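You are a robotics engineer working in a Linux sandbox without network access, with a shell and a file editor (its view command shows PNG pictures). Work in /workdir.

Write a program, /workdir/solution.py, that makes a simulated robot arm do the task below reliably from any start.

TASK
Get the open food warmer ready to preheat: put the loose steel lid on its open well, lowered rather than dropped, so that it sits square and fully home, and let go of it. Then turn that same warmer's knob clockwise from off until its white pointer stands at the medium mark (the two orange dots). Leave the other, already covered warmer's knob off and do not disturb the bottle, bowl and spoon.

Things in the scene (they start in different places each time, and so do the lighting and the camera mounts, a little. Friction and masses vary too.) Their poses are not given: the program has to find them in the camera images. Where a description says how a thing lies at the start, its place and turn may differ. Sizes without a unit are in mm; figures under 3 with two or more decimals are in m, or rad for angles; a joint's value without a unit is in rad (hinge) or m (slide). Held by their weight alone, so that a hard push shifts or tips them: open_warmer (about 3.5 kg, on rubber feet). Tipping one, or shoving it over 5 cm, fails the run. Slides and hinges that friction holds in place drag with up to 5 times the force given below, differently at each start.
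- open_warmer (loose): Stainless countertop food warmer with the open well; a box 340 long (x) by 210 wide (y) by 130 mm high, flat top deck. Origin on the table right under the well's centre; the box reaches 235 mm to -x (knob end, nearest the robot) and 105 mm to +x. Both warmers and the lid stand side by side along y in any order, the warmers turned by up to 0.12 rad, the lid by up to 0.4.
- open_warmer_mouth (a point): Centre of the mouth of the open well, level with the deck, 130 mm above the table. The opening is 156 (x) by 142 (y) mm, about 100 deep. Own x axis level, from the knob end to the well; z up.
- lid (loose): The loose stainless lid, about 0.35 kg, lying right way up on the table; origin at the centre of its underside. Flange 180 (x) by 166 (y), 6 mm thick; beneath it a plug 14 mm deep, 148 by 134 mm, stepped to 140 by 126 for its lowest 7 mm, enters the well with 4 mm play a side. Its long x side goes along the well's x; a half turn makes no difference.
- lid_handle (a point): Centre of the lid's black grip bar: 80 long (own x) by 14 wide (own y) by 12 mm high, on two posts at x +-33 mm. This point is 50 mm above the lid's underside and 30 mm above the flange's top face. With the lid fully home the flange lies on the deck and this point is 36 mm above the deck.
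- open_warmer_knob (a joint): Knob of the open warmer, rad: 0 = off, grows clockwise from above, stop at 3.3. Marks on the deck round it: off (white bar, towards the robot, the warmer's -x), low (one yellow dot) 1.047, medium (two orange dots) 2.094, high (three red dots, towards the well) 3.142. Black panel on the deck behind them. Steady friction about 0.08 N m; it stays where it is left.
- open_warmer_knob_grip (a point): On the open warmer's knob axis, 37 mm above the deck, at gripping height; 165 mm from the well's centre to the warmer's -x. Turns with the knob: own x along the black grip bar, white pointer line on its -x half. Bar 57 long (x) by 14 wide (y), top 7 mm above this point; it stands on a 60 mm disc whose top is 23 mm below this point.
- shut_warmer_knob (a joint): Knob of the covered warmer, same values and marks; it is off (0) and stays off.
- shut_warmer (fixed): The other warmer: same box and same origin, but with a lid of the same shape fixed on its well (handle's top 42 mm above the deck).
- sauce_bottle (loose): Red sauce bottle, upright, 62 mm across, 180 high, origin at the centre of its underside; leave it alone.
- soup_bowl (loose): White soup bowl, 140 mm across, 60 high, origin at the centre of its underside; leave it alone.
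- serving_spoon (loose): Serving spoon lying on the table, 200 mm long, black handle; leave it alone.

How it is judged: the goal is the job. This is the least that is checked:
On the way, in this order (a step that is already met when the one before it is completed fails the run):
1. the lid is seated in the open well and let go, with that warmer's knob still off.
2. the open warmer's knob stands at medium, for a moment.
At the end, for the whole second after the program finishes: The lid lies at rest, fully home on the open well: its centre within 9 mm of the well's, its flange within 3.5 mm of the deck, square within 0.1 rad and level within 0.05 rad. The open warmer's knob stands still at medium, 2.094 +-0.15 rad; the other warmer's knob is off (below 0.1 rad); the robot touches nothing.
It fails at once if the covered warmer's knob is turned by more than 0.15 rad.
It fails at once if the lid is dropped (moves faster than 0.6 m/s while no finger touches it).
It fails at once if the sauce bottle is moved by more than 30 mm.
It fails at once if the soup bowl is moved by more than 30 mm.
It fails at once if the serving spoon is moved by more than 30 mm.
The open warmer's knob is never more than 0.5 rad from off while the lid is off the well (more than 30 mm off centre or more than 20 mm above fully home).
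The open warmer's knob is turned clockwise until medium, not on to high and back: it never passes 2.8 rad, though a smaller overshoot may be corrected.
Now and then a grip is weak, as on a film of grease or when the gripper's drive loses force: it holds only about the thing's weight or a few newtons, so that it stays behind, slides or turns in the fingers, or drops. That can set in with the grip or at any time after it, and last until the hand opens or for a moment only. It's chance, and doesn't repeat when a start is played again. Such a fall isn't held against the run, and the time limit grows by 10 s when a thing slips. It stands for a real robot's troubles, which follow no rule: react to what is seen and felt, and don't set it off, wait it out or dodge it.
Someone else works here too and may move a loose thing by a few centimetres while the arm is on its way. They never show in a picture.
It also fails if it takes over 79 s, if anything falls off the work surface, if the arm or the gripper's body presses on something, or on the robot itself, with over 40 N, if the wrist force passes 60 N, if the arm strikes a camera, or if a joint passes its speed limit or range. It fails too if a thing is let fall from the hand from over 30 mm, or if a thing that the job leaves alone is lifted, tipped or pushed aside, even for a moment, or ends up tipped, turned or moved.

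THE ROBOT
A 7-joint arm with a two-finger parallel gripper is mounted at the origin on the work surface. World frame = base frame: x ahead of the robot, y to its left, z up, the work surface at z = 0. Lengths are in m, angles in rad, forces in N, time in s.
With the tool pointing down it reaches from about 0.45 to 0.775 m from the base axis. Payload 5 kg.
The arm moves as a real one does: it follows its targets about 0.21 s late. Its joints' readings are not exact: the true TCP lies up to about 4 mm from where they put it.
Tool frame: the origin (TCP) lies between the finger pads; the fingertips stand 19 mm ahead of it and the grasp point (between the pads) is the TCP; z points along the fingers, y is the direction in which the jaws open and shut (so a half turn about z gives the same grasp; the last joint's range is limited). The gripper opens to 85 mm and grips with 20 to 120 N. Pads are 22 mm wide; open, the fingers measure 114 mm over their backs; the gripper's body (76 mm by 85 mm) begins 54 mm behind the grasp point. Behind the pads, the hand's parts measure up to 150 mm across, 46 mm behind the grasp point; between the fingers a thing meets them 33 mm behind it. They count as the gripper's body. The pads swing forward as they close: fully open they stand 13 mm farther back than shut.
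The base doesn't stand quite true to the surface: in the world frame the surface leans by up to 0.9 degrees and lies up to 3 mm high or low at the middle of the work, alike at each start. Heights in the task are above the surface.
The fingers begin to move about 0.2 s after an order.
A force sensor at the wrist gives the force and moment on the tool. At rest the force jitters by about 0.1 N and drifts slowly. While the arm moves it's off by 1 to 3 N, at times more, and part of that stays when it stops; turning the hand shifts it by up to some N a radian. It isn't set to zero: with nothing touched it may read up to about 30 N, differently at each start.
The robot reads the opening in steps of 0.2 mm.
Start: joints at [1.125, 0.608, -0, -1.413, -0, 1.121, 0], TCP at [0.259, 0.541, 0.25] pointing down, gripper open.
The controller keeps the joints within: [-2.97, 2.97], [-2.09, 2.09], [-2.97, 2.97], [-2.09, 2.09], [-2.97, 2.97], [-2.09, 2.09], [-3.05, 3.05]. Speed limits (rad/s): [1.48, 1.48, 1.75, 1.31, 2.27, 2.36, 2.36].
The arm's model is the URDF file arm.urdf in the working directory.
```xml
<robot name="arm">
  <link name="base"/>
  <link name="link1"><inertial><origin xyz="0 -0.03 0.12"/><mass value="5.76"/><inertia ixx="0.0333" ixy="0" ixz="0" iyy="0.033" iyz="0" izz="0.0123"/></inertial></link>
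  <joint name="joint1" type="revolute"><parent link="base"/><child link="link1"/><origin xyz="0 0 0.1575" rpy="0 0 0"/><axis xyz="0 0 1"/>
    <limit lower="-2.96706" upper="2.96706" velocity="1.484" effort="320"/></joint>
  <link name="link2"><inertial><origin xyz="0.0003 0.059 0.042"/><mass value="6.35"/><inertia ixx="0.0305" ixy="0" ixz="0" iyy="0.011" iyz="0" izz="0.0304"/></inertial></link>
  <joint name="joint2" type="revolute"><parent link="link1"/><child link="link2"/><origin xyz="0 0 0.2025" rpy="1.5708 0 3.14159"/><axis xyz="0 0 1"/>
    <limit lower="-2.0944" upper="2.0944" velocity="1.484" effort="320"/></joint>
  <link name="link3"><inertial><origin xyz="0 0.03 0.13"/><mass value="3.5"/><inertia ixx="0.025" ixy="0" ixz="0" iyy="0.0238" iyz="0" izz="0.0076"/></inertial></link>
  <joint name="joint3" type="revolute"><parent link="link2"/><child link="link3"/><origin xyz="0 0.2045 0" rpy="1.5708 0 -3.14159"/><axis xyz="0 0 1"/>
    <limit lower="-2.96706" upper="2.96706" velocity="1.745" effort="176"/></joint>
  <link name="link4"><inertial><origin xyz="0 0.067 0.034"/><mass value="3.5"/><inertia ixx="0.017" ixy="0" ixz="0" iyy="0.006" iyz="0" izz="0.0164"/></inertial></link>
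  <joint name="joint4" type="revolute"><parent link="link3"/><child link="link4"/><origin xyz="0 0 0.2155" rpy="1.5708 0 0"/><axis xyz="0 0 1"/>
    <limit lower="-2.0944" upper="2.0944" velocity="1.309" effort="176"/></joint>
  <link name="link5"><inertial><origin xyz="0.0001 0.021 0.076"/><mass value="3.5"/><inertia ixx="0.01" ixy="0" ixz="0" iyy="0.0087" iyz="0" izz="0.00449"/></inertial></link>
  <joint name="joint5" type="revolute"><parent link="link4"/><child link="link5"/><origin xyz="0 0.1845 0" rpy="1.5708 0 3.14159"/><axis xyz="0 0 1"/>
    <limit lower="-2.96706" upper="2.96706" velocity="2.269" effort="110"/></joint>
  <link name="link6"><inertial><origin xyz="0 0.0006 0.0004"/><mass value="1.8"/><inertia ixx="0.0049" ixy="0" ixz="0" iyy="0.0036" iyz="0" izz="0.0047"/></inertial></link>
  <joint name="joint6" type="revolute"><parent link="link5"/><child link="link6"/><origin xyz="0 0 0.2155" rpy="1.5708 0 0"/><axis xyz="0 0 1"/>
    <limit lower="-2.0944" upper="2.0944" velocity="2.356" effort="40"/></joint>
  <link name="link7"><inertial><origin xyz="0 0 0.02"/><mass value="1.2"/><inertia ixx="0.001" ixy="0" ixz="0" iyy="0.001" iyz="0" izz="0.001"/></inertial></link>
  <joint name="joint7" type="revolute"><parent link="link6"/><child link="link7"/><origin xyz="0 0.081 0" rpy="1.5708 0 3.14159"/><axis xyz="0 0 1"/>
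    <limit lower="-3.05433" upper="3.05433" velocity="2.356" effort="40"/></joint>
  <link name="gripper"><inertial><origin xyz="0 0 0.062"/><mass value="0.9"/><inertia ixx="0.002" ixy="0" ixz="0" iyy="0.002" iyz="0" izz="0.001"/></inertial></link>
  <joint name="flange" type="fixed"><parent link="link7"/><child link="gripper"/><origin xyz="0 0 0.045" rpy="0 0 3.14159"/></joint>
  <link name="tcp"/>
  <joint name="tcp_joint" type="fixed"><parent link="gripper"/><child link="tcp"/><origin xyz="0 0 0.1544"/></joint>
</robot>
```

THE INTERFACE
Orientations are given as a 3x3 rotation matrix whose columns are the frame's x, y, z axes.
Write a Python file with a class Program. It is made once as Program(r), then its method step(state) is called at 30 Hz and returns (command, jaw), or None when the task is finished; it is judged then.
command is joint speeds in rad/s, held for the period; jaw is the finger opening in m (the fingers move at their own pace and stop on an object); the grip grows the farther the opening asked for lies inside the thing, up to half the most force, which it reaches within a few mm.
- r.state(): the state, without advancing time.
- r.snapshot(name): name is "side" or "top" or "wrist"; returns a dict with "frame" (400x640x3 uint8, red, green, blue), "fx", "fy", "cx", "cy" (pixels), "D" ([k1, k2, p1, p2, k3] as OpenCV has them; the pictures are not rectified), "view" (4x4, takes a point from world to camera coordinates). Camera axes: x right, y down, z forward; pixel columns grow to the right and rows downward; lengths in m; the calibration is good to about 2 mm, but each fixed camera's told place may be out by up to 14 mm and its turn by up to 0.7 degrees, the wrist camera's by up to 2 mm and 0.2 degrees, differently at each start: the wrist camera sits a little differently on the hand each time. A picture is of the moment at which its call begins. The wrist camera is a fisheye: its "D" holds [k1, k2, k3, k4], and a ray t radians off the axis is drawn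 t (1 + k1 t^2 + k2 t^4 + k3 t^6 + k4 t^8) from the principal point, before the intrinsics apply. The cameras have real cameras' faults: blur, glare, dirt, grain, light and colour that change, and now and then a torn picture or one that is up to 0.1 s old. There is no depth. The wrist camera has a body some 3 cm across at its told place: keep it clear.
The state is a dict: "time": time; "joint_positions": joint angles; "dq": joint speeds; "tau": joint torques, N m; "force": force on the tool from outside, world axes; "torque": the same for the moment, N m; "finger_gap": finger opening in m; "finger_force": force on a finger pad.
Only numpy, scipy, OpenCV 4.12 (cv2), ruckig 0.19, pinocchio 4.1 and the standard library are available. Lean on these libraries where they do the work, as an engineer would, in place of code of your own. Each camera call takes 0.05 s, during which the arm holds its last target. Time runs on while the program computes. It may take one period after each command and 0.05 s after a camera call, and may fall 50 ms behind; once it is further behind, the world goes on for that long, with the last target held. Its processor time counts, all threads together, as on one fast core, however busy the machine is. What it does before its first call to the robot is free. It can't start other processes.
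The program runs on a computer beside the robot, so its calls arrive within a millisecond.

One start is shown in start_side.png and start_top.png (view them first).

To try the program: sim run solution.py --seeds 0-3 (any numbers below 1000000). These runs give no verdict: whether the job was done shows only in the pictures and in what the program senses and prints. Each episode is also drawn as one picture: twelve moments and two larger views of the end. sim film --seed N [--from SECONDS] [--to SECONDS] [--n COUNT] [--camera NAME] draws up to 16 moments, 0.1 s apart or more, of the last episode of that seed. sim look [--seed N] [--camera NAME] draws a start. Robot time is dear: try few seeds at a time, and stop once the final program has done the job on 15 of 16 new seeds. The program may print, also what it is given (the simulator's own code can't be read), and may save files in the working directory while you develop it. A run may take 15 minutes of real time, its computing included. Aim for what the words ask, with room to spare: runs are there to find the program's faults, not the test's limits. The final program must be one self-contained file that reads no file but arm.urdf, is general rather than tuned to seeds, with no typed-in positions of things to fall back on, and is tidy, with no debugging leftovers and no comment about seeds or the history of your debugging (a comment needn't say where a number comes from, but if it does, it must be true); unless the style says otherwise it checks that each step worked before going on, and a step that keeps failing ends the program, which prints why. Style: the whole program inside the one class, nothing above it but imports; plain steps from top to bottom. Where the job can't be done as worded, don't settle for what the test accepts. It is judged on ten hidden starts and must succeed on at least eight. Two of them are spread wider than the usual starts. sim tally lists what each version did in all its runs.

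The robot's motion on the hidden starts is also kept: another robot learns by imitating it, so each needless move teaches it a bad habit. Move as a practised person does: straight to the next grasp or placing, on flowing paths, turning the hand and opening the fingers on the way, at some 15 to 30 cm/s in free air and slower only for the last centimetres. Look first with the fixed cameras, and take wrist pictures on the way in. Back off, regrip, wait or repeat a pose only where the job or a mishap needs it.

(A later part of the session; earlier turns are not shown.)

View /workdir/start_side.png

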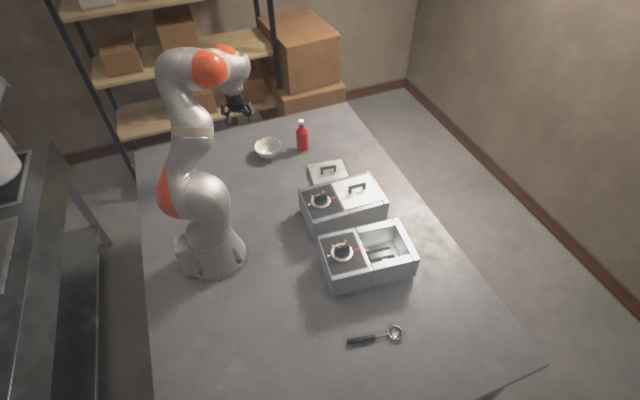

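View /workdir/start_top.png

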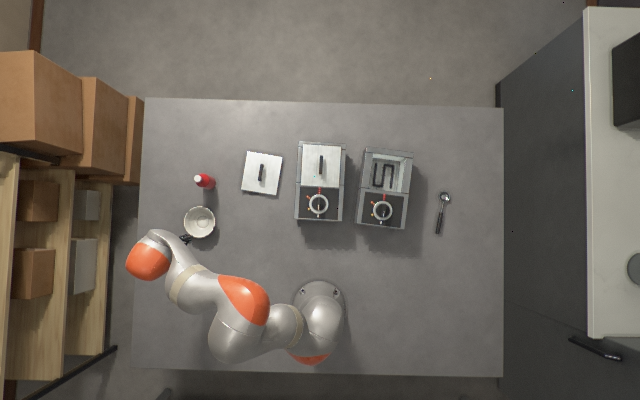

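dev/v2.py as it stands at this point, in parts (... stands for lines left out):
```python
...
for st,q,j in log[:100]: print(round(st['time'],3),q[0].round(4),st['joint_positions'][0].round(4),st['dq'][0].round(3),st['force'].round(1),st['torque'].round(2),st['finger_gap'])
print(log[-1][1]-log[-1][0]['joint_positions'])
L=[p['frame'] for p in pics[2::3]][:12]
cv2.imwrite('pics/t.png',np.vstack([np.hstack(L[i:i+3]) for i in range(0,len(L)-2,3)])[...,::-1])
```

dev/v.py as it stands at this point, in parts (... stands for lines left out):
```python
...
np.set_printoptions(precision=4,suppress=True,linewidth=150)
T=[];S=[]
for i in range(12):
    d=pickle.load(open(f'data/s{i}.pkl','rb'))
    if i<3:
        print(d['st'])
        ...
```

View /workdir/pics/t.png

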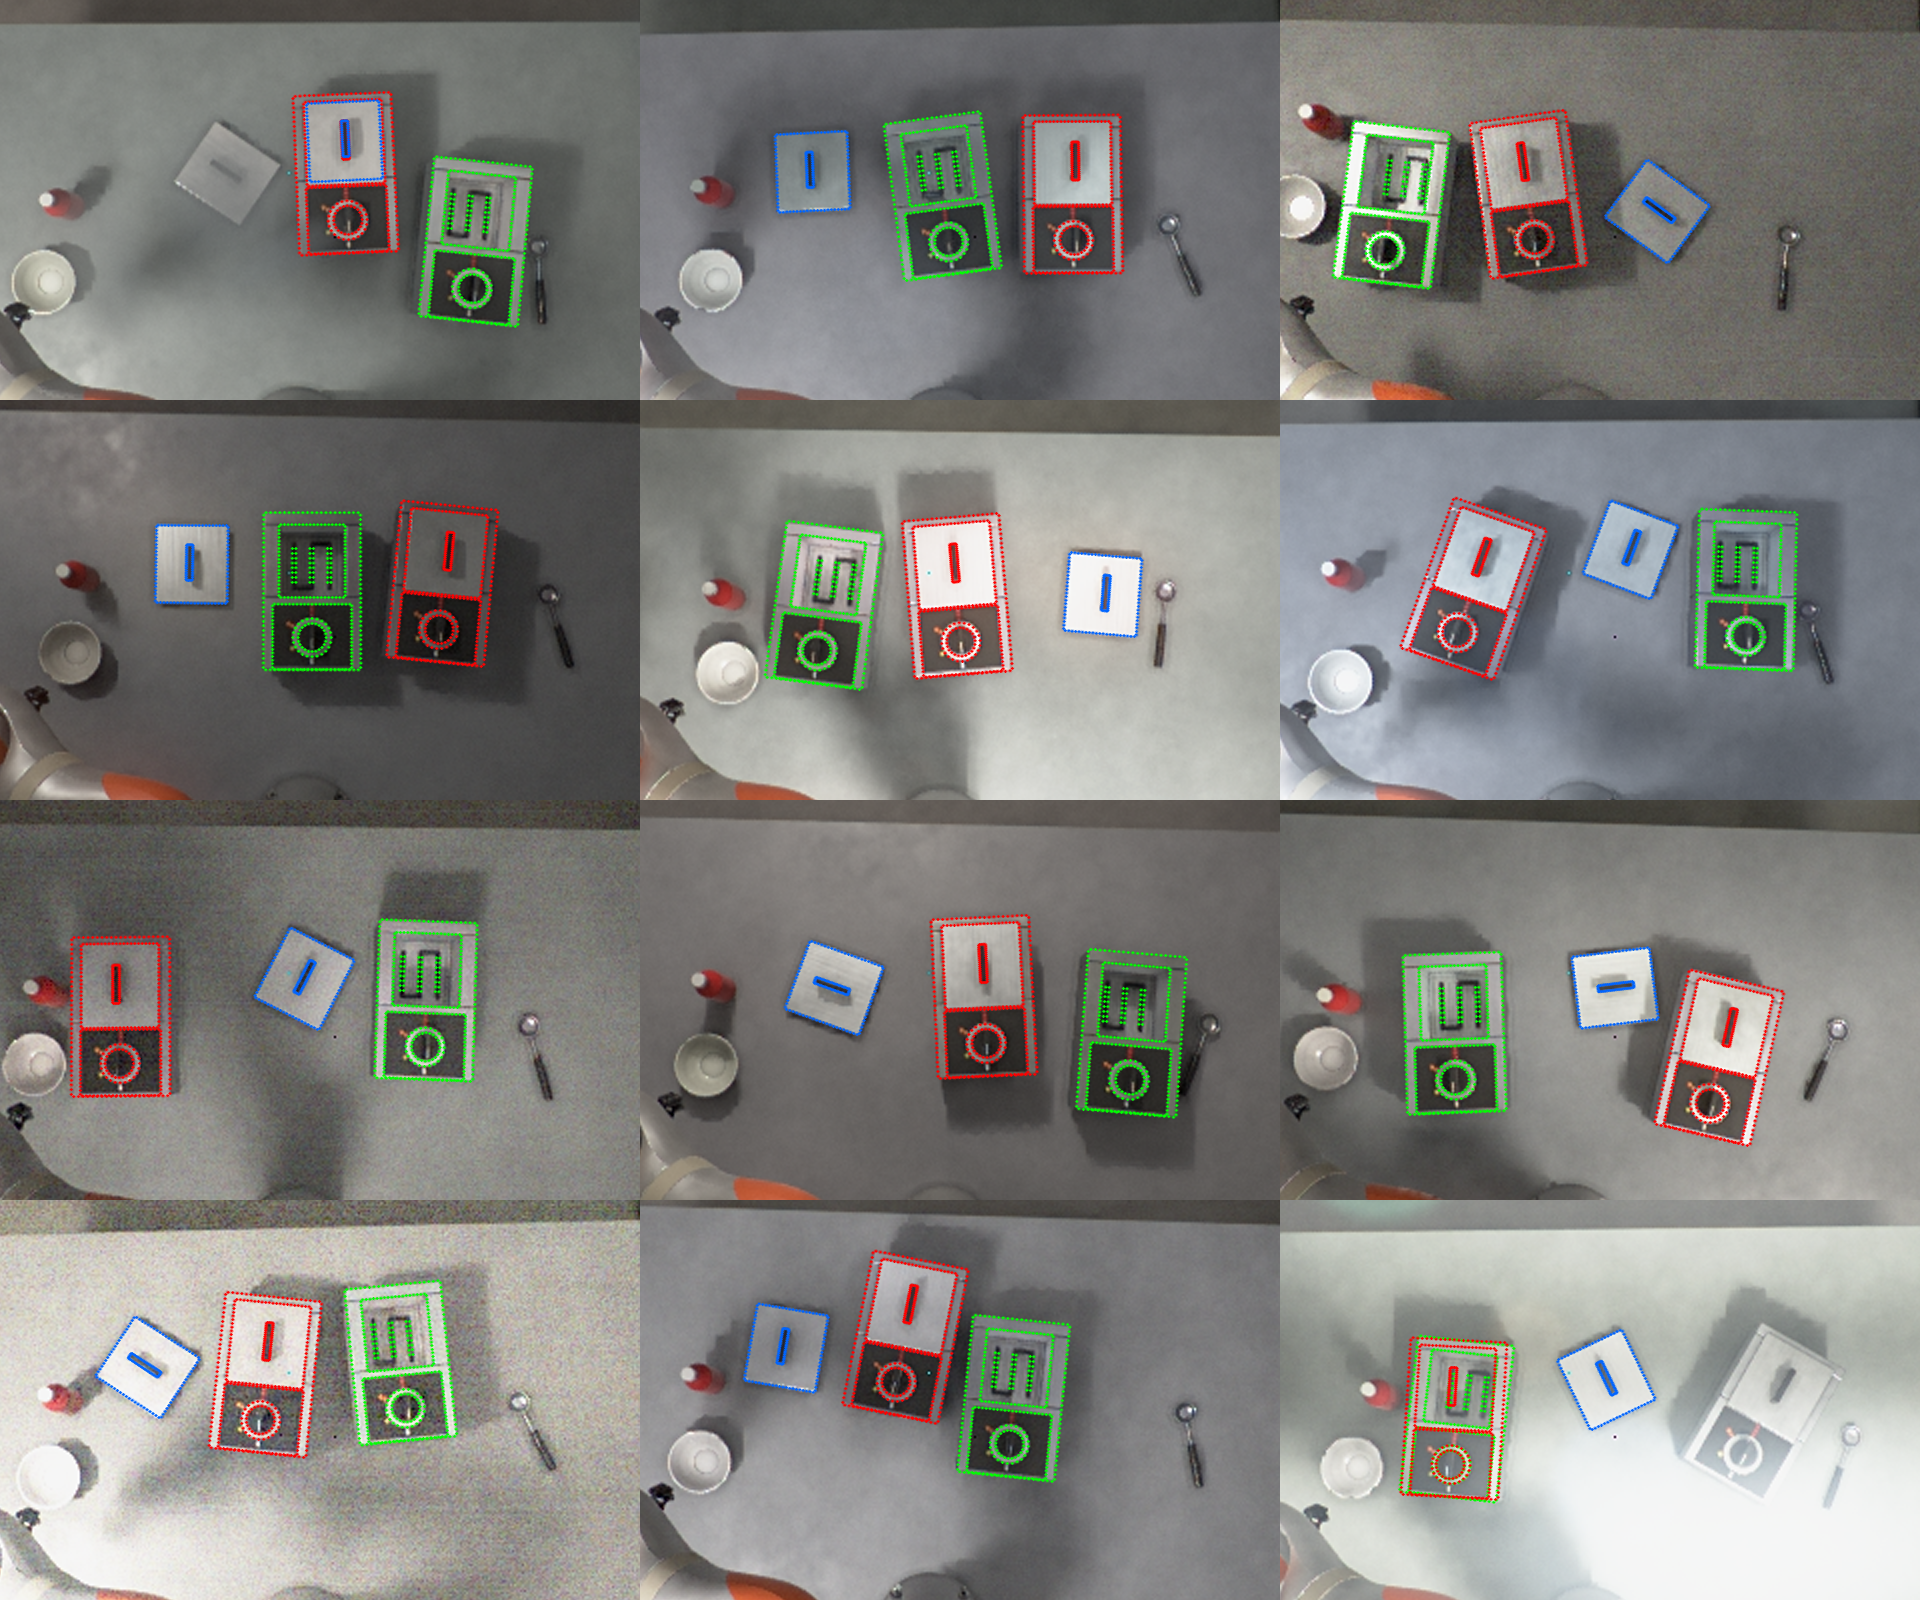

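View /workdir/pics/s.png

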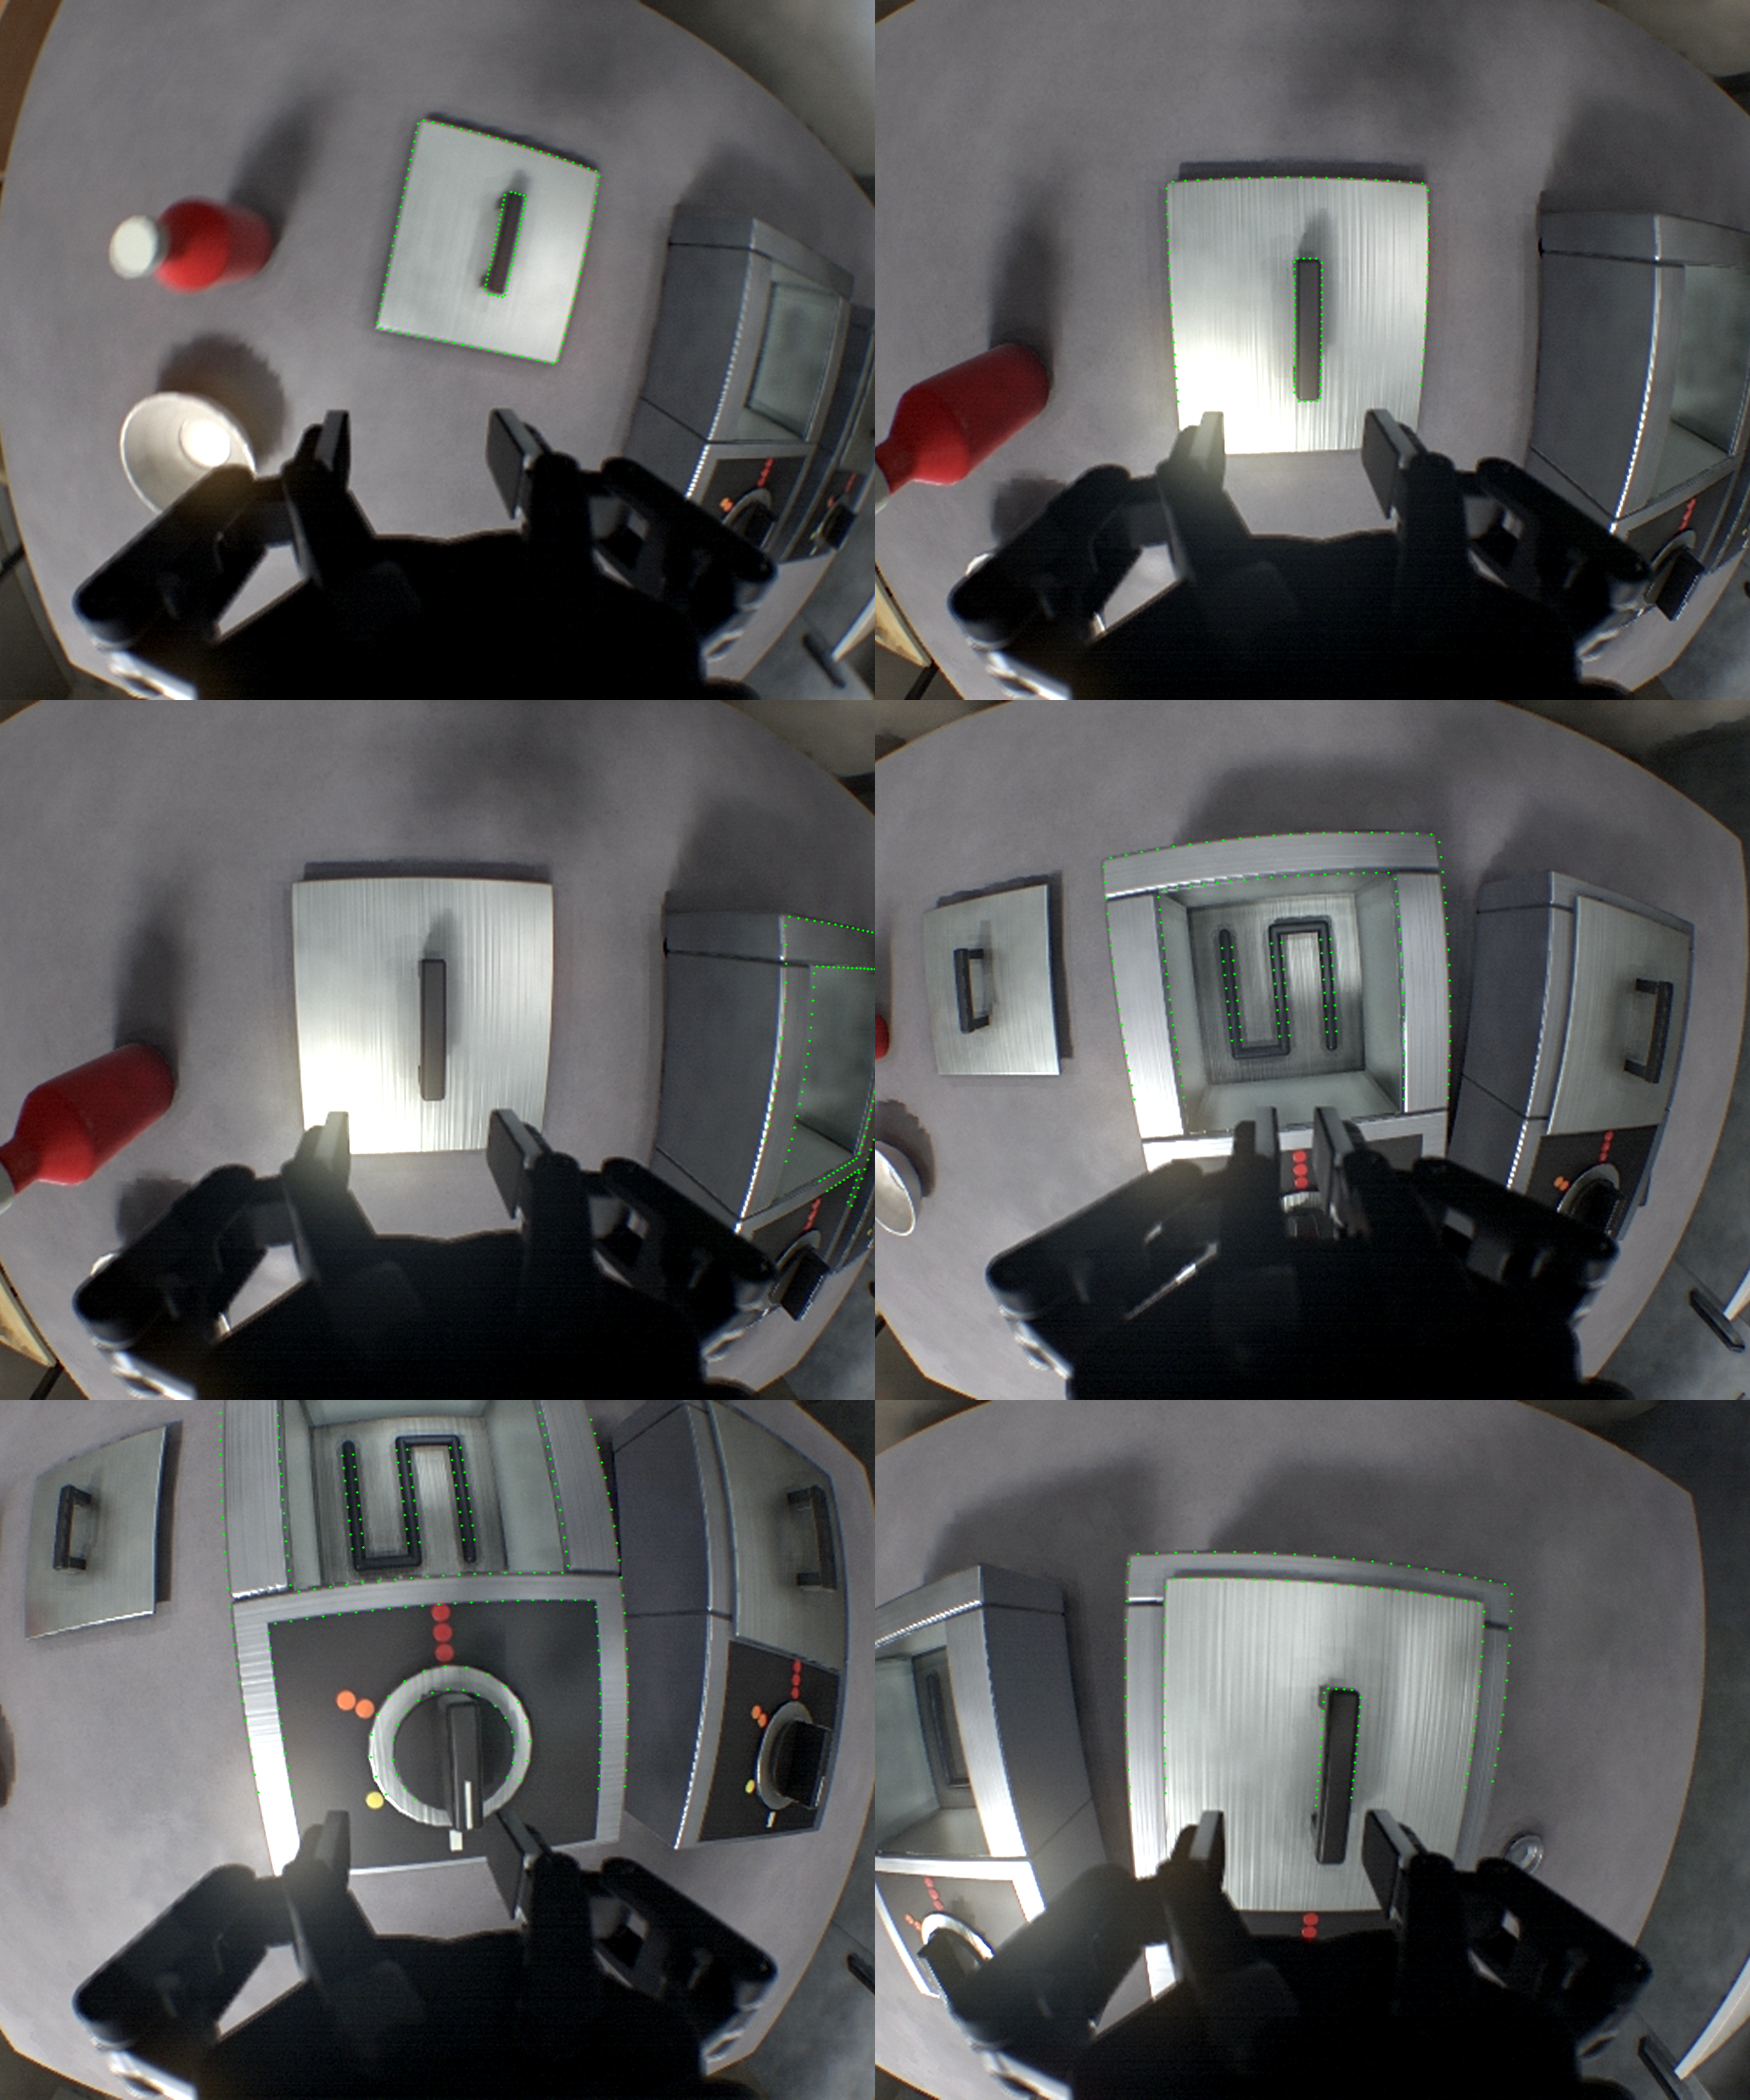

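```bash
cd /workdir; cat > dev/head.txt <<'E'
import cv2
import numpy as np
import pinocchio as pin
import ruckig


class Program:
    """Puts the loose lid on the open food warmer, then turns that warmer's knob to medium.

    Things are found by matching edge models to pictures: roughly with the fixed cameras, then
    finely with the wrist camera while the arm moves. A pose is (x, y, z, yaw, lean about x,
    lean about y). The hand's frame is the TCP's, turned over so that its z points up.
    The steps are generators that yield one command a period.
    """

    PERIOD = 1 / 30
    SNAPSHOT_TIME = 0.05
    LOOK_INTERVAL = 0.2
    PIXEL_NOISE = 2.0
    SPEED = 0.28
    TURN_SPEED = 1.3
    TOUCH_SPEED = 0.025
    JAW_OPEN = 0.05
    CLEAR_HEIGHT = 0.2  # above the warmers' handles and knobs, and the bottle
    LID_GRIP = (0, 0, 0.048, 0, 0, 0)  # the hand in the lid's frame
    LID_HOME = (0, 0, 0.116, 0, 0, 0)  # the seated lid in the warmer's frame
    KNOB_GRIP = (-0.165, 0, 0.167, 0, 0, 0)  # the knob at off in the warmer's frame
    MEDIUM = 2.094

    def __init__(self, r):
        cv2.setNumThreads(1)
        self.r = r
        self.build_models()
        self.arm = pin.buildModelFromUrdf("arm.urdf")
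        self.arm_data = self.arm.createData()
        self.tcp = self.arm.getFrameId("tcp")
        self.state = r.state()
        self.joints = np.array(self.state["joint_positions"])
        self.hand = self.hand_frame(self.joints)

        # The path has seven axes: the hand's pose and the elbow's swing. Height runs on its own.
        self.planner, self.path, self.motion = ruckig.Ruckig(7), ruckig.Trajectory(7), ruckig.InputParameter(7)
        self.motion.current_position = np.r_[self.pose_of(self.hand), self.joints[2]]
        self.motion.max_acceleration = [0.6, 0.6, 0.7, 3, 2, 2, 1.5]
        self.motion.max_jerk = [6, 6, 8, 30, 20, 20, 15]
        self.motion.per_dof_synchronization = [ruckig.Synchronization.No if axis == 2
                                               else ruckig.Synchronization.Time for axis in range(7)]
        self.elbow = 0.0
        self.time_owed = 0.0
        self.jaw = self.JAW_OPEN

        self.pose, self.covariance, self.rival, self.seen_at = {}, {}, {}, {}
        self.looked_at = -np.inf
        self.script = self.run()

    def step(self, state):
        self.state = state
        self.hand = self.hand_frame(np.array(state["joint_positions"]))
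        return next(self.script, None)

    # ------------------------------------------------------------------ the job

    def run(self):
        if not any(self.survey(camera) for camera in ("top", "top", "side", "top", "side")):
            print("Stopped: the fixed cameras do not show two warmers and a loose lid.")
            return

        for _ in range(4):
            trouble = ((yield from self.grasp_lid()) or (yield from self.carry_lid())
                       or (yield from self.seat_lid()) or (yield from self.leave_lid()))
            if not trouble:
                break
            print(f"Lid: {trouble}.")
            if not (yield from self.find_lid_again()):
                print("Stopped: the lid is not to be seen lying handle up.")
                return
        else:
            print("Stopped: the lid could not be seated.")
            return

        for _ in range(4):
            trouble = (yield from self.grasp_knob()) or (yield from self.turn_knob())
            if (yield from self.leave_knob()):
                print(f"Done: the lid is home and the knob stands at {self.knob_angle():.2f} rad.")
                return
            print(f"Knob: {trouble or 'the pointer is not seen at medium'}.")
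        print("Stopped: the knob could not be set to medium.")

    def survey(self, camera):
        """Finds both warmers and the lid with a fixed camera."""
        shot = self.look(camera)
        workspace, reach = np.array([0.6, 0, 0, 0, 0, 0]), (0.25, 0.62)
        warmers = self.search(shot, self.edges["body"], workspace, reach, np.linspace(-0.8, 0.8, 17), 0.007, 2)
        matches = [{name: self.search(shot, self.outline(shot, name, pose, []), pose, (0.01, 0.01),
                                      np.linspace(-0.04, 0.04, 3), 0.005)[0] for name in ("open", "shut")}
                   for _, pose in warmers]
        matches.sort(key=lambda match: match["shut"][0] - match["open"][0])
        found = {"open": matches[0]["open"], "shut": matches[1]["shut"]}

        lids = self.search(shot, self.edges["lid"], workspace, reach, np.arange(24) * np.pi / 24, 0.007, 8)
        covers = [(self.frame(pose), self.solids["shut"], 0.01) for _, pose in warmers]
        handles = np.array([pose[:3] + self.LID_GRIP[:3] for _, pose in lids])
        lids = [lid for lid, covered in zip(lids, self.hidden(shot["eye"], handles, covers)) if not covered]
        if not lids or min(score for score, _ in [lids[0], *found.values()]) < 0.42:
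            return False
        for name, (_, pose) in dict(found, lid=lids[0]).items():
            self.assume(name, pose)
        return True

    def grasp_lid(self):
        """Goes to the lid's handle, following it in the wrist pictures, and grips it."""
        def grip():
            pose = self.pose_of(self.frame(self.pose["lid"]) * self.frame(self.LID_GRIP))
            pose[3] -= np.pi * round((pose[3] - self.pose["open"][3]) / np.pi)
            return pose

        def watch(shot):
            self.track(shot, "lid", self.blockers("open", "shut"))

        yaw = grip()[3]

        def steady_grip():
            pose = grip()
            pose[3] -= np.pi * round((pose[3] - yaw) / np.pi)
            return pose

        return (yield from self.grasp(steady_grip, watch, "lid", self.CLEAR_HEIGHT + 0.05))

    def carry_lid(self):
        """Lifts the lid and brings it to just above the well, watching both."""
        self.assume("held", self.pose_of(self.hand.actInv(self.frame(self.pose["lid"]))) * [1, 0, 1, 0, 0, 0])
        start = self.state["time"]
        while self.state["time"] < start + 10:
            if not self.gripping():
                return "it slipped from the fingers"
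            goal = self.home_grip()
            distance, height = self.offset(goal)
            lid = self.hand * self.frame(self.pose["held"])
            well_seen = self.seen_at["open"] > start and self.rival["open"] is None
            if well_seen and height < 0.032 and self.aligned(goal, 0.002):
                return None
            if distance < 0.03:
                goal[2] += 0.02
            elif distance < 0.13 and lid.translation[2] > 0.14 and not self.over_knob(lid):
                goal[2] += 0.03
            else:
                goal[2] = self.CLEAR_HEIGHT - self.pose["held"][2]
                if self.target()[2] < goal[2] - 0.05:
                    goal = np.r_[self.target()[:2], goal[2], self.target()[3:]]
            shot = yield from self.move(goal, look=True)
            if shot:
                self.track_held(shot)
                carried = self.hand * self.frame(self.pose["held"]), self.solids["lid"], 0.003
                self.track(shot, "open", self.blockers("shut") + [carried])
        return "the well was not seen from the wrist"

    def seat_lid(self):
        """Lowers the lid until it rests; if it rests on the rim, shifts it away from the contact."""
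        shift = np.zeros(6)
        for _ in range(4):
            force, torque = np.array(self.state["force"]), np.array(self.state["torque"])
            while self.state["force"][2] - force[2] < 5:
                if not self.gripping():
                    return "it slipped from the fingers"
                goal = self.home_grip() + shift
                height = self.offset(goal)[1]
                if height < -0.005:
                    break
                goal[2] -= 0.007
                shot = yield from self.move(goal, self.TOUCH_SPEED, look=height > 0.016)
                if shot:
                    self.track_held(shot)
                    carried = self.hand * self.frame(self.pose["held"]), self.solids["lid"], 0.003
                    self.track(shot, "open", self.blockers("shut") + [carried])
            yield from self.halt()
            if self.offset(self.home_grip())[1] < 0.004:
                return None
            moment = self.state["torque"] - torque
            away = np.array([moment[1], -moment[0]])
            shift[:2] += 0.004 * away / np.linalg.norm(away)
            yield from self.rise(0.006)
            yield from self.go(np.r_[(self.home_grip() + shift)[:2], self.target()[2:]])
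        return "it does not sink into the well"

    def leave_lid(self):
        """Lets go and moves on to above the knob, checking on the way that the lid lies home."""
        self.assume("lid", self.pose_of(self.hand * self.frame(self.pose["held"])))
        self.assume("body", self.pose["open"])
        yield from self.release()
        start = self.state["time"]
        while self.state["time"] < start + 4:
            self.assume("knob", self.pose_of(self.frame(self.pose["body"]) * self.frame(self.KNOB_GRIP)))
            goal = self.knob_grip()
            self.elbow = self.elbow_for_turn(goal)
            distance, height = self.offset(goal)
            if distance < 0.08 and min(self.seen_at["lid"], self.seen_at["body"]) > start and self.lid_is_home():
                return None
            if height < 0.005:
                goal = np.r_[self.target()[:2], goal[2], self.target()[3:]]
            goal[2] += 0.06
            shot = yield from self.move(goal, look=True)
            if shot:
                self.track(shot, "lid", self.blockers(), reach=0.012)
                self.track(shot, "body", self.blockers("lid"))
        self.assume("open", self.pose["body"])
        return "it is not seen lying fully home"

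    def find_lid_again(self):
        return False
        yield

    def grasp_knob(self):
        """Goes down to the knob's bar, following the warmer in the wrist pictures, and grips it."""
        def watch(shot):
            self.track(shot, "body", self.blockers("lid"))

        angle = self.knob_angle()
        return (yield from self.grasp(lambda: self.knob_grip(angle), watch, "body", self.knob_grip()[2] + 0.06))

    def turn_knob(self):
        """Turns the hand until the bar stands at medium, giving way to sideways force."""
        force, goal = np.array(self.state["force"]), self.target()
        goal[3] = self.knob_grip(self.MEDIUM)[3]
        start = self.state["time"]
        while abs(self.pose_of(self.hand, goal[3])[3] - goal[3]) > 0.02:
            push = (self.state["force"] - force)[:2]
            if not self.gripping():
                return "the fingers slipped on it"
            if np.linalg.norm(push) > 30 or self.state["time"] > start + 5:
                return "it resists"
            goal[:2] += 4e-4 * self.PERIOD * (push - np.clip(push, -3, 3))
            yield from self.move(goal)
        return None

    def leave_knob(self):
        """Lets go and rises, reading the pointer on the way. Returns whether it stands at medium."""
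        yield from self.release()
        goal = self.target()
        goal[2] = self.knob_grip()[2] + 0.07
        start, readings = self.state["time"], []
        while self.state["time"] < start + 3:
            sure = len(readings) > 1 and abs(readings[-1] - readings[-2]) < 0.06
            if sure and self.offset(goal)[1] > -0.003:
                self.assume("knob", self.knob_grip(np.mean(readings[-2:])))
                return abs(self.knob_angle() - self.MEDIUM) < 0.08
            shot = yield from self.move(goal, look=self.offset(goal)[1] > -0.045 and not sure)
            if shot:
                self.track(shot, "body", self.blockers("lid"))
                readings += self.read_pointer(shot)
        return False

    # ------------------------------------------------------------------ where things are

    def home_grip(self):
        """The hand's pose that puts the held lid fully home."""
        home = self.frame(self.pose["open"]) * self.frame(self.LID_HOME)
        return self.pose_of(home * self.frame(self.pose["held"]).inverse())

    def knob_grip(self, angle=0.0):
        """The hand's pose on the knob's bar when the knob stands at an angle."""
        return self.pose_of(self.frame(self.pose["body"]) * self.frame(self.KNOB_GRIP)) - [0, 0, 0, angle, 0, 0]

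    def knob_angle(self):
        return self.pose["body"][3] - self.pose["knob"][3]

    def over_knob(self, lid):
        return self.frame(self.pose["open"]).actInv(lid.translation)[0] < -0.06

    def lid_is_home(self):
        home = self.frame(self.pose["body"]) * self.frame(self.LID_HOME)
        error = self.pose_of(home.actInv(self.frame(self.pose["lid"])))
        return (np.hypot(*error[:2]) < 0.007 and error[2] < 0.003
                and abs(np.sin(error[3])) < 0.07 and np.hypot(*error[4:]) < 0.03)

    def elbow_for_turn(self, grip):
        """The elbow's swing that leaves the last joint room for the whole turn."""
        last_joint = np.arctan2(grip[1], grip[0]) - grip[3] + self.MEDIUM
        return 1.0 * max(0.0, last_joint - 2.85)

    # ------------------------------------------------------------------ moving

    def grasp(self, grip, watch, name, travel_height):
        """Comes down on grip() while watch() follows the named thing in the pictures, and closes."""
        start, force = self.state["time"], np.array(self.state["force"])
        while True:
            goal = grip()
            distance, height = self.offset(goal)
            if height < 0.006 and self.aligned(goal, 0.004):
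                break
            if self.state["time"] > start + 9:
                return "it was not seen and reached"
            if np.linalg.norm(self.state["force"] - force) > 14:
                yield from self.halt()
                return "the hand met something on the way"
            force += 0.1 * (self.state["force"] - force)
            in_view = self.state["time"] - self.seen_at[name] < 1 and self.rival[name] is None
            if distance > 0.14:
                goal[2] = max(travel_height, goal[2] + 0.04)
            elif distance > 0.05 or self.seen_at[name] < start - 1:
                goal[2] = max(travel_height - 0.06, goal[2] + 0.04)
            elif not (self.aligned(goal, 0.012) and (in_view or height < 0.025)):
                goal[2] += 0.04
            shot = yield from self.move(goal, look=distance < 0.3 and height > 0.015)
            if shot:
                watch(shot)

        self.jaw = 0.0
        start = self.state["time"]
        while not (self.gripping() and self.state["finger_force"] > 15):
            if self.state["time"] > start + 1.2:
                return None if self.gripping() else "the fingers did not close on the bar"
            yield from self.move(goal)
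        return None

    def gripping(self):
        """Whether the opening fits the 14 mm bar of the lid or the knob."""
        return 0.009 < self.state["finger_gap"] < 0.019

    def release(self):
        self.jaw = self.JAW_OPEN
        goal, start = self.target(), self.state["time"]
        while self.state["finger_gap"] < 0.022 and self.state["time"] < start + 1:
            yield from self.move(goal)

    def rise(self, height):
        yield from self.go(self.target() + [0, 0, height, 0, 0, 0])

    def go(self, goal):
        start = self.state["time"]
        while np.linalg.norm(self.hand.translation - goal[:3]) > 0.001 and self.state["time"] < start + 3:
            yield from self.move(goal)

    def halt(self):
        """Stops short, by drawing the target back to where the lagging arm is."""
        here = self.pose_of(self.hand, self.target()[3])
        self.motion.current_position = np.r_[here, self.joints[2]]
        self.motion.current_velocity = self.motion.current_acceleration = [0.0] * 7
        yield from self.move(here)

    def target(self):
        return np.array(self.motion.current_position[:6])

    def offset(self, goal):
        """The hand's level distance from a pose, and its height above it."""
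        x, y, z = self.hand.translation - goal[:3]
        return np.hypot(x, y), z

    def aligned(self, goal, tolerance):
        turn = self.pose_of(self.hand, goal[3])[3:] - goal[3:]
        return self.offset(goal)[0] < tolerance and np.linalg.norm(turn) * 0.1 < tolerance

    def move(self, goal, vertical_speed=SPEED, look=False):
        """Moves towards a pose for one period. With look, returns a wrist picture when one is due."""
        due = look and self.state["time"] > self.looked_at + self.LOOK_INTERVAL
        # The target stands still during a camera call; the periods before and after make up for it.
        span = self.PERIOD + self.time_owed + due * self.SNAPSHOT_TIME / 2
        self.time_owed = due * self.SNAPSHOT_TIME / 2
        way = goal[:2] - self.target()[:2]
        level_speed = self.SPEED * (np.abs(way).max() + 1e-6) / (np.linalg.norm(way) + 1e-6)
        self.motion.max_velocity = [level_speed, level_speed, vertical_speed, self.TURN_SPEED, 0.6, 0.6, 0.6]
        self.motion.target_position = np.r_[goal, self.elbow]
        self.planner.calculate(self.motion, self.path)
        most = 0.85 * self.arm.velocityLimit * self.PERIOD
        span /= max(1.0, np.max(np.abs(self.solve_joints(self.path.at_time(span)[0]) - self.joints) / most))
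        position, self.motion.current_velocity, self.motion.current_acceleration = self.path.at_time(span)
        self.motion.current_position = position
        change = self.solve_joints(position) - self.joints
        change /= max(1.0, np.max(np.abs(change) / most))
        self.joints += change
        yield change / self.PERIOD, self.jaw
        if not due:
            return None
        self.looked_at = self.state["time"]
        return self.look("wrist")

    def hand_frame(self, joints):
        pin.framesForwardKinematics(self.arm, self.arm_data, joints)
        return self.arm_data.oMf[self.tcp] * pin.SE3(np.diag([1.0, -1.0, -1.0]), np.zeros(3))

    def solve_joints(self, position):
        """Joint angles for a point of the path; its seventh axis sets the third joint."""
        wanted, joints, free = self.frame(position), self.joints.copy(), [0, 1, 3, 4, 5, 6]
        joints[2] = position[6]
        for _ in range(3):
            hand = self.hand_frame(joints)
            error = np.r_[wanted.translation - hand.translation, pin.log3(wanted.rotation @ hand.rotation.T)]
            jacobian = pin.computeFrameJacobian(self.arm, self.arm_data, joints, self.tcp,
                                                pin.LOCAL_WORLD_ALIGNED)[:, free]
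            joints[free] += np.linalg.solve(jacobian.T @ jacobian + 1e-4 * np.eye(6), jacobian.T @ error)
            joints = np.clip(joints, self.arm.lowerPositionLimit + 0.02, self.arm.upperPositionLimit - 0.02)
        return joints

    # ------------------------------------------------------------------ following things

    def assume(self, name, pose):
        """Starts following a thing from a rough pose."""
        self.pose[name] = np.array(pose)
        self.covariance[name] = np.diag(np.square([0.005, 0.005, 0.003, 0.03, 0.008, 0.008]))
        self.rival[name], self.seen_at[name] = None, -np.inf

    def blockers(self, *names):
        """The boxes of the gripper and of the named things, which may hide edges."""
        half = self.state["finger_gap"] / 2
        gripper = np.array([[(-0.011, half, -0.019), (0.011, half + 0.02, 0.04)],
                            [(-0.011, -half - 0.02, -0.019), (0.011, -half, 0.04)],
                            [(-0.014, half, 0.024), (0.014, 0.075, 0.09)],
                            [(-0.014, -0.075, 0.024), (0.014, -half, 0.09)],
                            [(-0.04, -0.075, 0.06), (0.016, 0.075, 0.11)]])
        return [(self.hand, gripper, 0.002)] + [(self.frame(self.pose[n]), self.solids[n], 0.003) for n in names]

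    def track(self, shot, name, blockers, reach=0.07):
        """Updates a thing's pose from a wrist picture.

        A jump counts only once two pictures in a row agree on it: one alone may be old or torn.
        """
        pose = self.pose[name]
        edges = self.outline(shot, name, pose, blockers)
        if len(edges) < 20:
            return
        score, guess = self.search(shot, edges, pose, (reach, reach), np.linspace(-0.14, 0.14, 5), 0.004,
                                   favour=0.05 + 8 / len(edges))[0]
        if np.linalg.norm(guess[:3] - pose[:3]) < 0.007 and abs(guess[3] - pose[3]) < 0.01:
            guess = pose
        edges = self.outline(shot, name, guess, blockers)
        if score < 0.45 or len(edges) < 20:
            return
        found, covariance, share = self.fit(shot, edges, guess, [0.006, 0.006, 0.004, 0.05, 0.01, 0.01])
        if share < 0.5:
            return
        rival, self.rival[name] = self.rival[name], None
        if self.agree(found, pose):
            distance = np.linalg.norm(shot["eye"][:2] - pose[:2])
            covariance += np.diag(np.square(distance * np.array([0.005, 0.005, 0.005, 0.03, 0.03, 0.03])))
            drift = np.diag(np.square([4e-4, 4e-4, 3e-4, 3e-3, 1e-3, 1e-3]))
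            prior = self.covariance[name] + drift
            gain = prior @ np.linalg.inv(prior + covariance)
            self.pose[name], self.covariance[name] = pose + gain @ (found - pose), prior - gain @ prior
        elif rival is not None and self.agree(found, rival):
            self.assume(name, found)
        else:
            self.rival[name] = found
            return
        self.seen_at[name] = self.state["time"]

    @staticmethod
    def agree(pose, other):
        return np.linalg.norm(pose[:2] - other[:2]) < 0.005 and abs(pose[3] - other[3]) < 0.05

    def track_held(self, shot):
        """Updates the carried lid's pose in the hand's frame."""
        from_hand = dict(shot, view=shot["view"] @ self.hand.homogeneous, eye=self.hand.actInv(shot["eye"]))
        self.track(from_hand, "held", [(pin.SE3.Identity(), *self.blockers()[0][1:])], reach=0.008)

    def read_pointer(self, shot):
        """The knob's angle as its white pointer shows it: a list of one, or empty if unclear."""
        off = self.knob_grip()
        score, guess = self.search(shot, self.edges["knob"], off, (0.003, 0.003), np.arange(-3.3, 0.2, 0.06), 0.001)[0]
        found, _, share = self.fit(shot, self.edges["knob"], guess, [0.001, 0.001, 0.001, 0.1, 0.002, 0.002])
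        return [(off[3] - found[3] + 1) % (2 * np.pi) - 1] if score > 0.4 and share > 0.5 else []

E
python3 - <<'E'
v=open('dev/vis.py').read().split('#<<\n')[1].split('#>>')[0]
v=v.replace("        self.last=(miss,weight) #DEV\n","")
v=v.replace('''        unit = [''','''        pointer = rectangle(-27, -9, -1.5, 1.5, 7.3, 0, -1, 1.5) + rectangle(-28, 28, -6.5, 6.5, 6.5, 0, 0, 6)
        unit = [''')
a=v.index('        self.edges = {'); b=v.index('        knob = [(')
v=v[:a]+'''        edges = {"lid": lid(0), "held": lid(0), "body": body, "open": body + well, "shut": body + lid(116),
                 "knob": pointer}
        self.edges = {name: np.array(rows) * unit for name, rows in edges.items()}
'''+v[b:]
v=v.replace('''        self.solids = {name''','''        solids.update(held=solids["lid"], body=solids["shut"])
        self.solids = {name''')
v=v.replace('''    @staticmethod
    def prepare(shot, fisheye):
        """Adds the log brightness and the camera's place to a snapshot."""
''','''    def look(self, camera):
        """A snapshot, with its log brightness and the camera's place added."""
        shot = self.r.snapshot(camera)
''').replace('fisheye=fisheye','fisheye=camera == "wrist"')
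v=v.replace("cell, count=1):","cell, count=1, favour=0.0):").replace('''returns the best (score, pose) pairs."""''','''returns the best (score, pose) pairs.

        Another place has to beat the given pose by favour to come first.
        """''')
v=v.replace('''        best, found = scores.max(0), []
''','''        ranks = scores.copy()
        ranks[np.abs(turns).argmin(), span[0] - 1:span[0] + 2, span[1] - 1:span[1] + 2] += favour
        best, found = ranks.max(0), []
''').replace("turns[scores[:, i, j].argmax()]","turns[turn]").replace("            shift = [(i -","            turn = ranks[:, i, j].argmax()\n            shift = [(i -").replace("float(best[i, j])","float(scores[turn, i, j])")
v=v.replace("its information matrix","its covariance").replace("return pose, information,","return pose, np.linalg.inv(information + prior),")
open('solution.py','w').write(open('dev/head.txt').read()+v)
E
cat > dev/wrap.txt <<'E'

import pickle, time, traceback
Base=Program
class Program(Base):
    def __init__(s,r):
        s.L=[];s.S=[];s.T=[];s.cur=None
        super().__init__(r)
    def phase(s):
        g=s.script.gi_yieldfrom
        return g.__name__ if g else ''
    def step(s,st):
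        try: o=super().step(st)
        except Exception: print(traceback.format_exc()); o=None
        ph=s.phase()
        if not s.L or s.L[-1]['ph']!=ph: print('%.1f %s'%(st['time'],ph),end='; ')
        s.L.append(dict(st,ph=ph,hand=s.pose_of(s.hand),tgt=s.target(),jaw=s.jaw,pose={k:v.copy() for k,v in s.pose.items()}))
        if o is None:
            fn='/workdir/data/r_%d.pkl'%time.time_ns(); pickle.dump((s.L,s.S,s.T),open(fn,'wb')); print('\nLOG',fn)
        else: o=s.tamper(o)
        return o
    def tamper(s,o): return o
    def look(s,c):
        sh=super().look(c); s.S.append(dict({k:v for k,v in sh.items() if k!='log'},t=s.state['time'],cam=c,st=s.state)); return sh
    def search(s,*a,**k):
        o=super().search(*a,**k)
        if s.cur is not None: s.cur['score']=o[0][0]
        return o
    def fit(s,shot,e,*a,**k):
        o=super().fit(shot,e,*a,**k)
        if s.cur is not None: s.cur.update(e=e,found=o[0].copy(),share=o[2],view=shot['view'])
        return o
    def track(s,shot,name,*a,**k):
        s.cur=dict(name=name,i=len(s.S)-1,t=s.state['time'],hand=s.pose_of(s.hand)); t=time.process_time()
        o=super().track(shot,name,*a,**k)
        s.cur.update(pose=s.pose[name].copy(),ok=s.seen_at[name]==s.state['time'],dt=time.process_time()-t); s.T.append(s.cur); s.cur=None
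        return o
    def read_pointer(s,shot):
        s.cur=dict(name='knob',i=len(s.S)-1,t=s.state['time'],hand=s.pose_of(s.hand)); t=time.process_time()
        o=super().read_pointer(shot)
        s.cur.update(pose=np.array(o if o else 0.).ravel(),ok=bool(o),dt=time.process_time()-t); s.T.append(s.cur); s.cur=None
        return o
E
cat > dev/run.sh <<'E'
#!/bin/bash
cd /workdir; cat solution.py dev/wrap.txt $2 > dev/logged.py
sim run dev/logged.py --seeds $1 | tee dev/out.txt | grep -v -e LOG -e printed:
awk '/^seed [0-9]+:/{s=$2; sub(":","",s)} /LOG/{system("mv "$2" data/run"s".pkl")}' dev/out.txt
E
chmod +x dev/run.sh
cat > dev/show.py <<'E'
import sys,pickle; sys.path[:0]=['/workdir','/workdir/dev']
from vis import draw,grid,np,cv2
from solution import Program as P
np.set_printoptions(precision=1,suppress=True,linewidth=200)
L,S,T=pickle.load(open(f'data/run{sys.argv[1]}.pkl','rb')); m=sys.argv[2]
a,b=(float(sys.argv[3]),float(sys.argv[4])) if len(sys.argv)>4 else (0,999)
if m=='t':
    for t in T:
        if a<=t['t']<=b: print('%.2f'%t['t'],t['name'],'OK' if t['ok'] else '--',len(t.get('e',[])),'%.2f %.2f'%(t.get('score',0),t.get('share',0)),t.get('found',np.zeros(0))*1e3,t['pose'][:4]*1e3,'h',(t['hand'][:3]*1e3).astype(int),int(t['dt']*1e3))
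if m=='f':
    for l in L:
        if a<=l['time']<=b: print('%.2f'%l['time'],l['ph'],l['hand'][:4]*1e3,'%.1f'%(l['tgt'][2]*1e3),l['force']-L[0]['force'],(l['torque']-L[0]['torque'])*100,'%.1f %.1f'%(l['finger_gap']*1e3,l['finger_force']))
if m=='p':
    I=[i for i,s in enumerate(S) if a<=s['t']<=b and s['cam']=='wrist']; I=[I[k] for k in np.unique(np.linspace(0,len(I)-1,9).astype(int))]; O=[]
    for i in I:
        it=[]
        for t in T:
            if t['i']==i and 'e' in t:
                import pinocchio as pin
                it.append((t['e'],P.pose_of(pin.SE3(np.linalg.inv(S[i]['view'])@t['view'])*P.frame(t['found']))))
        im=draw(P,S[i],it,1,1.2); cv2.putText(im,'%.2f'%S[i]['t'],(280,390),0,.7,(0,255,255),2); O.append(im)
    cv2.imwrite('pics/t.png',grid(O,3))
E
cat > dev/t2.py <<'E'
import sys,pickle,time; sys.path[:0]=['/workdir']
from solution import *
np.set_printoptions(precision=3,suppress=True,linewidth=200)
class R:
    def __init__(s,d): s.d=d
    def state(s): return s.d['st']
    def snapshot(s,n): return s.d[n][0]
for i in range(12):
  for c in ('top','side'):
    p=Program(R(pickle.load(open(f'data/s{i}.pkl','rb'))));t=time.process_time();ok=p.survey(c)
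    print(i,c,ok,{k:v[[0,1,3]] for k,v in p.pose.items()},round(time.process_time()-t,2))
for r in (.45,.55,.7):
  p=Program(p.r)
  for e in (0,.3,.6,.9):
    for k in range(9): p.joints=p.solve_joints([r*.7,r*.7,.167,0,0,0,e])
    print(r,e,p.joints)
E
OPENBLAS_NUM_THREADS=1 python3 dev/t2.py
```

```text
0 top True {'open': array([ 0.514, -0.381, -0.1  ]), 'shut': array([ 0.663, -0.1  ,  0.04 ]), 'lid': array([0.607, 0.154, 0.916])} 0.44
0 side True {'open': array([ 0.502, -0.39 , -0.14 ]), 'shut': array([ 0.647, -0.107,  0.   ]), 'lid': array([0.593, 0.154, 1.047])} 0.42
1 top True {'open': array([0.6  , 0.021, 0.1  ]), 'shut': array([ 0.6  , -0.264, -0.04 ]), 'lid': array([0.607, 0.315, 0.   ])} 0.38
1 side True {'open': array([ 0.614, -0.019,  0.06 ]), 'shut': array([ 0.607, -0.306, -0.04 ]), 'lid': array([0.607, 0.266, 0.   ])} 0.42
2 top True {'open': array([ 0.6  ,  0.394, -0.1  ]), 'shut': array([0.624, 0.12 , 0.16 ]), 'lid': array([ 0.53 , -0.182,  0.916])} 0.45
2 side True {'open': array([ 0.595,  0.409, -0.14 ]), 'shut': array([0.628, 0.131, 0.14 ]), 'lid': array([ 0.537, -0.168,  0.916])} 0.35
3 top True {'open': array([ 0.605, -0.014,  0.04 ]), 'shut': array([ 0.628, -0.297, -0.04 ]), 'lid': array([0.6  , 0.259, 0.   ])} 0.36
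3 side True {'open': array([ 0.607, -0.014,  0.   ]), 'shut': array([ 0.63 , -0.298, -0.1  ]), 'lid': array([0.6  , 0.245, 0.   ])} 0.37
4 top True {'open': array([ 0.586,  0.254, -0.14 ]), 'shut': array([ 0.612, -0.014,  0.1  ]), 'lid': array([ 0.551, -0.35 ,  3.011])} 0.35
4 side True {'open': array([ 0.579,  0.252, -0.14 ]), 'shut': array([ 0.612, -0.021,  0.06 ]), 'lid': array([ 0.558, -0.364,  3.011])} 0.37
5 top True {'open': array([ 0.608, -0.361, -0.06 ]), 'shut': array([ 0.618,  0.198, -0.36 ]), 'lid': array([ 0.642, -0.119,  2.749])} 0.34
5 side True {'open': array([ 0.607, -0.359, -0.06 ]), 'shut': array([ 0.611,  0.212, -0.36 ]), 'lid': array([ 0.642, -0.112,  2.749])} 0.34
6 top True {'open': array([ 0.607, -0.287, -0.04 ]), 'shut': array([0.565, 0.369, 0.04 ]), 'lid': array([ 0.593, -0.021,  2.749])} 0.42
6 side True {'open': array([ 0.621, -0.269, -0.04 ]), 'shut': array([0.584, 0.387, 0.04 ]), 'lid': array([ 0.607, -0.007,  2.618])} 0.42
7 top True {'open': array([ 0.549, -0.395, -0.04 ]), 'shut': array([ 0.614, -0.07 ,  0.06 ]), 'lid': array([0.565, 0.259, 1.309])} 0.41
7 side True {'open': array([ 0.537, -0.385, -0.1  ]), 'shut': array([ 0.6 , -0.06,  0.04]), 'lid': array([0.551, 0.273, 1.309])} 0.4
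8 top True {'open': array([0.523, 0.254, 0.06 ]), 'shut': array([ 0.485, -0.335, -0.2  ]), 'lid': array([ 0.572, -0.098,  1.702])} 0.39
8 side True {'open': array([0.521, 0.231, 0.04 ]), 'shut': array([ 0.479, -0.344, -0.2  ]), 'lid': array([ 0.558, -0.119,  1.702])} 0.4
9 top True {'open': array([ 0.691, -0.215,  0.06 ]), 'shut': array([ 0.677,  0.065, -0.14 ]), 'lid': array([0.649, 0.35 , 0.916])} 0.44
9 side False {} 0.44
10 top True {'open': array([ 0.586, -0.168, -0.1  ]), 'shut': array([ 0.707,  0.064, -0.16 ]), 'lid': array([0.628, 0.35 , 3.011])} 0.44
10 side False {} 0.43
11 top True {'open': array([ 0.551,  0.273, -0.1  ]), 'shut': array([ 0.549, -0.417, -0.5  ]), 'lid': array([ 0.572, -0.049,  0.393])} 0.44
11 side True {'open': array([ 0.566,  0.285, -0.16 ]), 'shut': array([ 0.568, -0.409, -0.56 ]), 'lid': array([ 0.6  , -0.042,  0.393])} 0.44
0.45 0 [ 0.785  0.429  0.    -1.969 -0.     0.743  0.785]
0.45 0.3 [ 0.538  0.445  0.3   -1.969 -0.187  0.754  0.948]
0.45 0.6 [ 0.299  0.498  0.6   -1.969 -0.389  0.79   1.122]
0.45 0.9 [ 0.08   0.605  0.9   -1.969 -0.623  0.87   1.317]
0.55 0 [ 0.785  0.605  0.    -1.667 -0.     0.87   0.785]
0.55 0.3 [ 0.568  0.624  0.3   -1.667 -0.225  0.885  0.958]
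0.55 0.6 [ 0.36   0.685  0.6   -1.667 -0.461  0.934  1.134]
0.55 0.9 [ 0.175  0.802  0.9   -1.667 -0.714  1.034  1.313]
0.7 0 [ 0.785  0.909  0.    -1.103 -0.     1.13   0.785]
0.7 0.3 [ 0.633  0.927  0.3   -1.103 -0.262  1.147  0.926]
0.7 0.6 [ 0.49   0.983  0.6   -1.103 -0.529  1.199  1.062]
0.7 0.9 [ 0.37   1.08   0.9   -1.103 -0.802  1.29   1.185]
```

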